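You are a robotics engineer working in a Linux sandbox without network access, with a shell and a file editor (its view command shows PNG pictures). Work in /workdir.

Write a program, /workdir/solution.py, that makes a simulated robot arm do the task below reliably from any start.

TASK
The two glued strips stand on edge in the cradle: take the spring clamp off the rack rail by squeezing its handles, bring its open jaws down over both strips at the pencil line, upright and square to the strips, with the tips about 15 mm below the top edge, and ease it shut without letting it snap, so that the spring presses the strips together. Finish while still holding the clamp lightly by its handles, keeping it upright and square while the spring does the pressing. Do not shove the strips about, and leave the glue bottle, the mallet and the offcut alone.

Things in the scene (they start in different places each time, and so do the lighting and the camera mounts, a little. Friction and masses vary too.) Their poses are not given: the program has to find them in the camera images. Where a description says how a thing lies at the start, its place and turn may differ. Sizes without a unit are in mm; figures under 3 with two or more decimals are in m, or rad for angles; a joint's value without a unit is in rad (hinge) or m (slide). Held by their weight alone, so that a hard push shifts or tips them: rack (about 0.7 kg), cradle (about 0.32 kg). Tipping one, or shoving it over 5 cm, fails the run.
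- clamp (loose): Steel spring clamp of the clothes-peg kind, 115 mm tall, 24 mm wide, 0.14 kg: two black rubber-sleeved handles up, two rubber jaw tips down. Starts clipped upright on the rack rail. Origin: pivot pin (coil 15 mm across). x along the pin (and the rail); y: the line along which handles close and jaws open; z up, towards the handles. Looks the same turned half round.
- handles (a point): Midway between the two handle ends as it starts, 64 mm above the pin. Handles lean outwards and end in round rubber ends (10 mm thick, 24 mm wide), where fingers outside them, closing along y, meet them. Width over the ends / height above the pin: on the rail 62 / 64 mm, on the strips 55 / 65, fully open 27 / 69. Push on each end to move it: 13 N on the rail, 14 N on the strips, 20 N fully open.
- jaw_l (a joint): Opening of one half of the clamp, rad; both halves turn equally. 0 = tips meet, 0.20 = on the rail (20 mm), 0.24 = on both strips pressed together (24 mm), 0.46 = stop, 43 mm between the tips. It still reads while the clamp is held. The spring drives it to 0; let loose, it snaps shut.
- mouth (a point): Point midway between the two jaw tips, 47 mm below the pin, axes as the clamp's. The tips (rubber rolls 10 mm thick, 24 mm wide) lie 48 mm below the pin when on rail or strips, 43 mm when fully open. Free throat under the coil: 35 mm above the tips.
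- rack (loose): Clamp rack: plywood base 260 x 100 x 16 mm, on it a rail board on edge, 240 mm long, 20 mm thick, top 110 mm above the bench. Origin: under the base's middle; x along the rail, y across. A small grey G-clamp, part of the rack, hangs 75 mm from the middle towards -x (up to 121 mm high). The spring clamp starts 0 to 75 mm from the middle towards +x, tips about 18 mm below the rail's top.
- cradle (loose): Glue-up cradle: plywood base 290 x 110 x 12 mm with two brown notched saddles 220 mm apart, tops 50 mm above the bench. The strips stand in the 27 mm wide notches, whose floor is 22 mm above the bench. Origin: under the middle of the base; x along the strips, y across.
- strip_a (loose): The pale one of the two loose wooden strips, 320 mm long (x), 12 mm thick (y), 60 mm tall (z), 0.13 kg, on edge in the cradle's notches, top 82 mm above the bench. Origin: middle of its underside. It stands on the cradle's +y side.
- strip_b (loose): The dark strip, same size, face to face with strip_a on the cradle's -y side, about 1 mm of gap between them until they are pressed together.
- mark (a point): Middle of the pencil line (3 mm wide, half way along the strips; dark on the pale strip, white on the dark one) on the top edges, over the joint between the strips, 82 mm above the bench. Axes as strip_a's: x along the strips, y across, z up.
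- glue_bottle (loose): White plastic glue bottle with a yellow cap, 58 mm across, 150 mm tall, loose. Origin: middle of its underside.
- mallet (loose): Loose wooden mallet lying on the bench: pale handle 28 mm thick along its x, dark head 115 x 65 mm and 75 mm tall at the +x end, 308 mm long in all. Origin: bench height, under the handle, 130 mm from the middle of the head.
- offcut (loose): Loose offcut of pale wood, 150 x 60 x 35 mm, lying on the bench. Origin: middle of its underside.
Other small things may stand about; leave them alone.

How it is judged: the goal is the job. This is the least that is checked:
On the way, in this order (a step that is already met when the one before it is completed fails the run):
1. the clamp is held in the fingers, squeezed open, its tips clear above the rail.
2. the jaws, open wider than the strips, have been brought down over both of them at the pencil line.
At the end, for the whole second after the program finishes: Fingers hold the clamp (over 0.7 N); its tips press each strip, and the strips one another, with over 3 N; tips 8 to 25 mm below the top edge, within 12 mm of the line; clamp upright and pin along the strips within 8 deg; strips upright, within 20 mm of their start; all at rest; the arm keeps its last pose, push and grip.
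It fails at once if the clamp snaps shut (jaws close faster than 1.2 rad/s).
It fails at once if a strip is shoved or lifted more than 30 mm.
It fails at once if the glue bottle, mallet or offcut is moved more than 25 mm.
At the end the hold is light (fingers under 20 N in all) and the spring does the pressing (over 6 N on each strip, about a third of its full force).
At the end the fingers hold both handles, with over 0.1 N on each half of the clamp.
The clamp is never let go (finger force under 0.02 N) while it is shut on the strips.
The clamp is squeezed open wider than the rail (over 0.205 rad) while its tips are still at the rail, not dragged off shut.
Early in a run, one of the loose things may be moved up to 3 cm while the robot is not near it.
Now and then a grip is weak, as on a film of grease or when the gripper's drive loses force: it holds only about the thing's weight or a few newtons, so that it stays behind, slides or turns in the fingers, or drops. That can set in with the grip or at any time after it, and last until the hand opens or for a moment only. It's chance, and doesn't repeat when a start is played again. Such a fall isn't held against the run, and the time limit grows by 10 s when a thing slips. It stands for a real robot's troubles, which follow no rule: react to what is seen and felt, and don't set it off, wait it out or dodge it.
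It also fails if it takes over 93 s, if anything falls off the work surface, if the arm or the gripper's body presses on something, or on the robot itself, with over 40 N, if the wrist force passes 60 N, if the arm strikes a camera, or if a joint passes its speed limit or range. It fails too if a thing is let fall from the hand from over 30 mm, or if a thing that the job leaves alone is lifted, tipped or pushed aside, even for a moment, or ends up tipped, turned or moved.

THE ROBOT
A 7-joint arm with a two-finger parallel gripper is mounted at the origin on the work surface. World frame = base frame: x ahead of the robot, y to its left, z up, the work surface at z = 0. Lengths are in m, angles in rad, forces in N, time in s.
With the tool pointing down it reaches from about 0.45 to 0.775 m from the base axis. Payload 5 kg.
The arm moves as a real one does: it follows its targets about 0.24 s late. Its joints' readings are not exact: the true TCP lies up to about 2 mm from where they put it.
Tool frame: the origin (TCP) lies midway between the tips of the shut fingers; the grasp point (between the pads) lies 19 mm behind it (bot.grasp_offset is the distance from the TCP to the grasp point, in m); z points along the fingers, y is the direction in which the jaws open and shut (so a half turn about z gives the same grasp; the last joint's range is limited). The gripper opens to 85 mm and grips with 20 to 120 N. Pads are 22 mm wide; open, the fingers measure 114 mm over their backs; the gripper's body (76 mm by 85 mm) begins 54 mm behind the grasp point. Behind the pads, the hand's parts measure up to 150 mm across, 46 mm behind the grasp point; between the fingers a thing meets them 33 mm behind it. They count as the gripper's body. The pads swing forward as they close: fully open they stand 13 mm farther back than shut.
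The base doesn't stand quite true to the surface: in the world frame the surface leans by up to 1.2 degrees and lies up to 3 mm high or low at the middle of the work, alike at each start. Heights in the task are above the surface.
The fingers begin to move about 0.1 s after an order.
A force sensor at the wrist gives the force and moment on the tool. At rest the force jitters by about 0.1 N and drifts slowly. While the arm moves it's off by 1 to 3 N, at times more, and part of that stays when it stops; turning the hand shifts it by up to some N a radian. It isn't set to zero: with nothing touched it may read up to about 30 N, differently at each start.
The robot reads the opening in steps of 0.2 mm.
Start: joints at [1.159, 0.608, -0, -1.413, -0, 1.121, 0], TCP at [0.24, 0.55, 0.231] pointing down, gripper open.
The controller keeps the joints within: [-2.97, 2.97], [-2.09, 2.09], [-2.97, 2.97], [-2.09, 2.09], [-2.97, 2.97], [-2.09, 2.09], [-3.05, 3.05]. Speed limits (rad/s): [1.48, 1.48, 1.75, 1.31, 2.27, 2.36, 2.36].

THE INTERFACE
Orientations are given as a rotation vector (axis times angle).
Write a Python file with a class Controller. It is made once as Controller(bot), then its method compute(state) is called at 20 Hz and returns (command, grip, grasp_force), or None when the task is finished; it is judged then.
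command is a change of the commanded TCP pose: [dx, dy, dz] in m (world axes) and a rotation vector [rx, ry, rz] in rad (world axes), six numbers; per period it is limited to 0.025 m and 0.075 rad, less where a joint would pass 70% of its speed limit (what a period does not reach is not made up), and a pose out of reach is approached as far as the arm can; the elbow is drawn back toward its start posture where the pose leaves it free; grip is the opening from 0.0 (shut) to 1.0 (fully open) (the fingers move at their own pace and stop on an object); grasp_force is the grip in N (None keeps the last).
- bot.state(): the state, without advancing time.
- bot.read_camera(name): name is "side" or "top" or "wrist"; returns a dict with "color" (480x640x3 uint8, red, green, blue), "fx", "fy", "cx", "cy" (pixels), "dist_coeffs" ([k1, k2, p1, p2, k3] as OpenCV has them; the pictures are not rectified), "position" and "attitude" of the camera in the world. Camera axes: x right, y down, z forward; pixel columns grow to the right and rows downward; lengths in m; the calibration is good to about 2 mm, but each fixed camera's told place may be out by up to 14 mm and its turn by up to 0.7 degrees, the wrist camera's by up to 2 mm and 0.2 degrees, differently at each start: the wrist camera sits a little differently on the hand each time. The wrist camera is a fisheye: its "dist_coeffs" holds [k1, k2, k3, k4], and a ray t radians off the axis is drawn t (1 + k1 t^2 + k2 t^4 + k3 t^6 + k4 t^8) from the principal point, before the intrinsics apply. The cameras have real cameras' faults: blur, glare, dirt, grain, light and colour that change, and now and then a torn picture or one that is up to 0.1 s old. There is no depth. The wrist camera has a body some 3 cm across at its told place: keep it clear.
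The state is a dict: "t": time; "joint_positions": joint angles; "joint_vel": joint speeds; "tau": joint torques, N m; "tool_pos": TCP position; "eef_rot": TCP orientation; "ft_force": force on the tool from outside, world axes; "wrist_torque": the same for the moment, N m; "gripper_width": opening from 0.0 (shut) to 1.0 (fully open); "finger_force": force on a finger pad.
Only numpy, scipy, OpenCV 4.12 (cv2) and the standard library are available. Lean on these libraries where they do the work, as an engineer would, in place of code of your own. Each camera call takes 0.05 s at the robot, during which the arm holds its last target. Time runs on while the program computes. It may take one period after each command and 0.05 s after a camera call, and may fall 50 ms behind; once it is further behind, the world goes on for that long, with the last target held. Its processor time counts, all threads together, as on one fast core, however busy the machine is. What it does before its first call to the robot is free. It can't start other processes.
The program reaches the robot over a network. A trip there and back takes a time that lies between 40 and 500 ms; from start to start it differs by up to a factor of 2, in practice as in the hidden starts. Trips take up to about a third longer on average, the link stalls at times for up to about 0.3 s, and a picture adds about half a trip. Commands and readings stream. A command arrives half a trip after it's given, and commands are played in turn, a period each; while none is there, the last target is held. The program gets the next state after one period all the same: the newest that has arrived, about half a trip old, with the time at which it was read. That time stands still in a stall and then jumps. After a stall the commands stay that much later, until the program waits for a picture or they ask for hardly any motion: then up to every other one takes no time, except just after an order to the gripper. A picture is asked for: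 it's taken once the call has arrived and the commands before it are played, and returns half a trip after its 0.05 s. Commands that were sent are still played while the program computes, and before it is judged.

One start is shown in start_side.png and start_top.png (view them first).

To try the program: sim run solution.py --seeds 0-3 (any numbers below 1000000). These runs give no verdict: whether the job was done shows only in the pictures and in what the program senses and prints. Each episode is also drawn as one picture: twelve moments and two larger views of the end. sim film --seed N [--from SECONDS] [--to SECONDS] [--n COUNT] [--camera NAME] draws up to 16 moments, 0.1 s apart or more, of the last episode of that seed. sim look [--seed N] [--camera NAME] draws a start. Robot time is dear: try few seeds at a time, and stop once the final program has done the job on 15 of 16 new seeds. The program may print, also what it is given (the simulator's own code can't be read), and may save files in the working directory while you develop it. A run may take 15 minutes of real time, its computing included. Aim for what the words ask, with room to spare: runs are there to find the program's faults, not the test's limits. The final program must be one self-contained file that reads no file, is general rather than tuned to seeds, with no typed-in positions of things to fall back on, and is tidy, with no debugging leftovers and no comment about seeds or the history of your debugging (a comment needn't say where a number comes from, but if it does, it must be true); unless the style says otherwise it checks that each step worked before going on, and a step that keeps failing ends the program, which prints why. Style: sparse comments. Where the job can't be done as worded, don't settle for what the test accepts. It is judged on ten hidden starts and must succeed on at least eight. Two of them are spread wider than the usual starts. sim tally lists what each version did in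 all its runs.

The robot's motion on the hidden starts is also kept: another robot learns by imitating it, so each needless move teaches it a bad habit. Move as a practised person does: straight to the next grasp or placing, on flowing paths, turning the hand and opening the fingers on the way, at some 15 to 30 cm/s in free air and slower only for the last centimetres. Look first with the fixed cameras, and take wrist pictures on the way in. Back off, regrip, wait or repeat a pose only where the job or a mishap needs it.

View /workdir/start_side.png

View /workdir/start_top.png

```bash
cd /workdir; ls -la; sim --help; sim run --help; sim look --help; sim film --help; nproc; python3 -V
```

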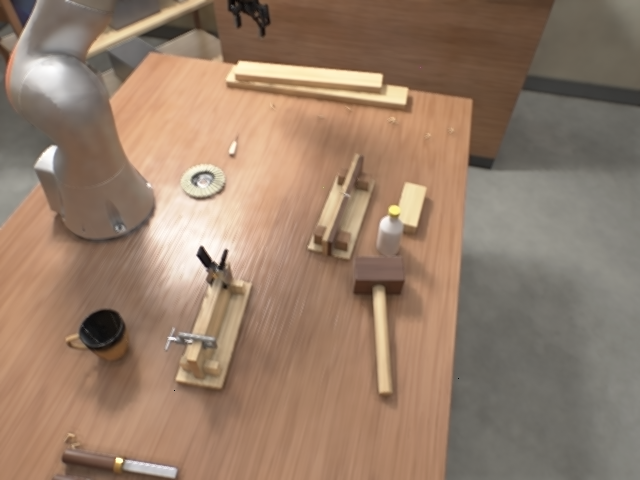

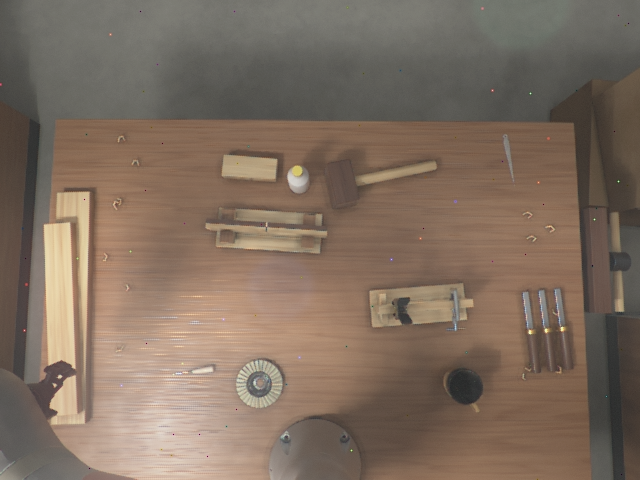

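```text
total 668
drwxr-xr-x  3 agent agent   4096 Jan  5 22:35 .
drwxr-xr-x 23 root  root    4096 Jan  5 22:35 ..
drwxr-xr-x  2 agent agent   4096 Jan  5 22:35 pics
-rw-r--r--  1 agent agent 296673 Jan  1  1970 start_side.png
-rw-r--r--  1 agent agent 372476 Jan  1  1970 start_top.png
usage: sim [-h] {run,look,film,tally} ...

positional arguments:
  {run,look,film,tally}

options:
  -h, --help            show this help message and exit
usage: sim run [-h] [--seeds SEEDS] [--film] program

positional arguments:
  program

options:
  -h, --help     show this help message and exit
  --seeds SEEDS
  --film
usage: sim look [-h] [--seed SEED] [--camera CAMERA]

options:
  -h, --help       show this help message and exit
  --seed SEED
  --camera CAMERA
usage: sim film [-h] [--seed SEED] [--from START] [--to STOP] [--n N]
                [--camera CAMERA]

options:
  -h, --help       show this help message and exit
  --seed SEED
  --from START
  --to STOP
  --n N
  --camera CAMERA
4
Python 3.13.15
```

```bash
cd /workdir; for s in 0 1 2 3 4 5 6 7; do sim look --seed $s --camera top; done; sim look --seed 1; sim look --seed 1 --camera wrist; ls pics; sim tally; python3 -c "import cv2,scipy,numpy;print(cv2.__version__,scipy.__version__,numpy.__version__)"; pip list 2>/dev/null
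```

```text
picture: /workdir/pics/look_1.png
picture: /workdir/pics/look_2.png
picture: /workdir/pics/look_3.png
picture: /workdir/pics/look_4.png
picture: /workdir/pics/look_5.png
picture: /workdir/pics/look_6.png
picture: /workdir/pics/look_7.png
picture: /workdir/pics/look_8.png
picture: /workdir/pics/look_9.png
picture: /workdir/pics/look_10.png
look_1.png
look_10.png
look_2.png
look_3.png
look_4.png
look_5.png
look_6.png
look_7.png
look_8.png
look_9.png
no runs yet
4.12.0 1.16.1 2.3.5
```

```bash
cd /workdir; python3 -c "
import cv2,numpy as np
I=[cv2.imread(f'pics/look_{i}.png') for i in range(1,11)]
print([i.shape for i in I])
cv2.imwrite('m.png',np.vstack([np.hstack(I[0:3]),np.hstack(I[3:6]),np.hstack([I[6],I[7],I[9]])]))
"
```

View /workdir/m.png

```text
[(480, 640, 3), (480, 640, 3), (480, 640, 3), (480, 640, 3), (480, 640, 3), (480, 640, 3), (480, 640, 3), (480, 640, 3), (480, 640, 3), (480, 640, 3)]
```

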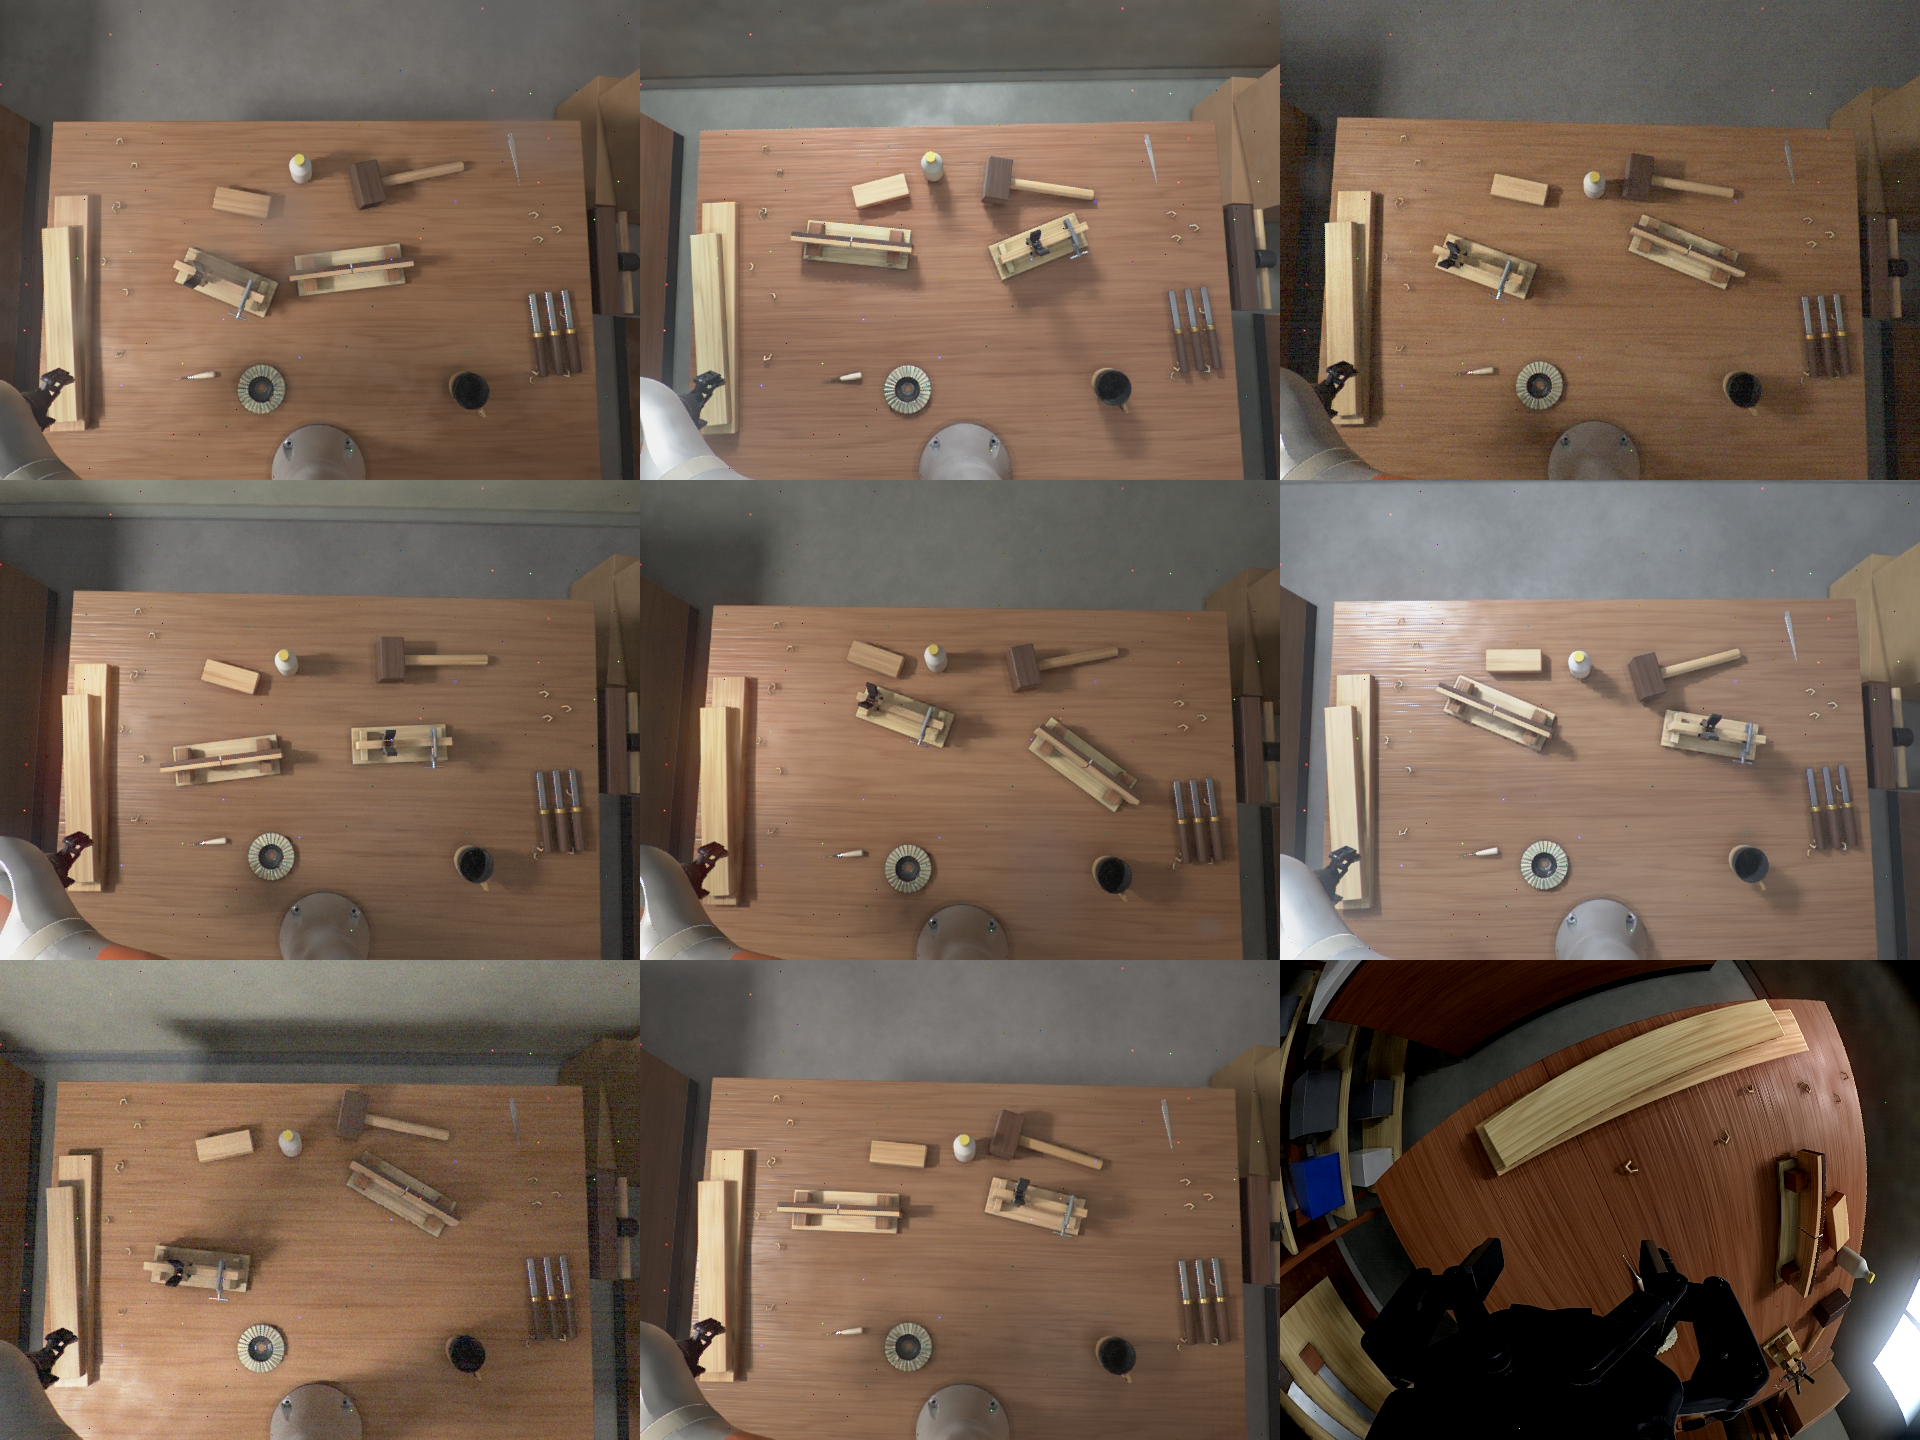

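```bash
cd /workdir; mkdir -p data dev; cat > dev/cap.py <<'E'
import pickle, time, numpy as np, os
class Controller:
    def __init__(s, bot): s.bot=bot
    def compute(s, st):
        d={'st':st}
        for n in ('top','side','wrist'):
            d[n]=s.bot.read_camera(n); print(n, s.bot.state()['t'])
        k=len([f for f in os.listdir('/workdir/data') if f.startswith('cap')])
        pickle.dump(d,open(f'/workdir/data/cap_{time.time():.3f}.pkl','wb'))
        print(f'{time.time():.3f}')
        if k==0:
            print(st, s.bot.grasp_offset, dir(s.bot))
            for n in ('top','side','wrist'): print({k:v for k,v in d[n].items() if k!='color'})
        return None
E
time sim run dev/cap.py --seeds 0-1; ls data pics
```

```text
seed 0: ran (2.85 s)
  peaks (forces smoothed over 0.04 s; joint_speed as a share of its limit): {'wrist_N': 0.03, 'joint_speed': 0.0}
  printed:
    top 0.3583
    side 0.8833
    wrist 1.3917
    1799188722.594
seed 1: ran (2.39 s)
  peaks (forces smoothed over 0.04 s; joint_speed as a share of its limit): {'wrist_N': 0.03, 'joint_speed': 0.0}
  printed:
    top 0.2583
    side 0.6167
    wrist 0.9917
    1799188722.413
    {'t': 0.0, 'joint_positions': array([ 1.15900036e+00,  6.07801411e-01,  5.61865652e-07, -1.41320145e+00,
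            8.54171618e-07,  1.12060200e+00, -1.15079903e-06]), 'joint_vel': array([-2.40176562e-03, -8.91344381e-05,  3.25817715e-03,  2.52489578e-03,
            1.81039639e-03,  2.25579251e-03,  1.27642248e-03]), 'tau': array([ 1.14856438e+00, -5.82423646e+01,  9.10880937e-02,  2.38427345e+01,
           -5.78754043e-01,  1.99684757e-02,  7.26063386e-03]), 'tool_pos': array([0.24014743, 0.54982958, 0.23131973]), 'eef_rot': array([ 2.62867922e+00,  1.72035279e+00, -1.69783969e-05]), 'ft_force': array([ 0.69510412, -5.01959101, -2.20069146]), 'wrist_torque': array([-0.05202123,  0.01533665, -0.06135969]), 'finger_force': 0.0, 'gripper_width': 0.9996955503512881} 0.0187 ['Unreachable', '__class__', '__delattr__', '__dict__', '__dir__', '__doc__', '__eq__', '__format__', '__ge__', '__getattribute__', '__getstate__', '__gt__', '__hash__', '__init__', '__init_subclass__', '__le__', '__lt__', '__module__', '__ne__', '__new__', '__reduce__', '__reduce_ex__', '__repr__', '__setattr__', '__sizeof__', '__str__', '__subclasshook__', '__weakref__', 'grasp_offset', 'read_camera', 'state']
    {'fx': 463.7066666666666, 'fy': 463.8733333333333, 'cx': 321.42, 'cy': 239.59333333333333, 'dist_coeffs': array([ 8.700e-03, -5.664e-02, -3.500e-04,  8.000e-05,  3.764e-02]), 'position': array([0.43881107, 0.0147897 , 1.28729672]), 'attitude': array([-2.13414717,  2.17760938, -0.13618823])}
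    {'fx': 494.19, 'fy': 494.19, 'cx': 316.42, 'cy': 217.2, 'dist_coeffs': array([0., 0., 0., 0., 0.]), 'position': array([ 0.76742064, -0.72065904,  1.00354517]), 'attitude': array([-2.42366896, -0.27344833,  0.10743549])}
    {'fx': 247.508, 'fy': 247.56799999999998, 'cx': 319.156, 'cy': 237.292, 'dist_coeffs': array([-0.02238,  0.00092, -0.00021, -0.00045]), 'position': array([0.28483743, 0.60794197, 0.37449898]), 'attitude': array([ 2.79769912, -0.58415   , -0.08557177])}
2 run
data:
cap_1799188722.410.pkl
cap_1799188722.593.pkl

pics:
look_1.png
look_10.png
look_2.png
look_3.png
look_4.png
look_5.png
look_6.png
look_7.png
look_8.png
look_9.png

real	0m2.884s
user	0m0.017s
sys	0m0.004s
```

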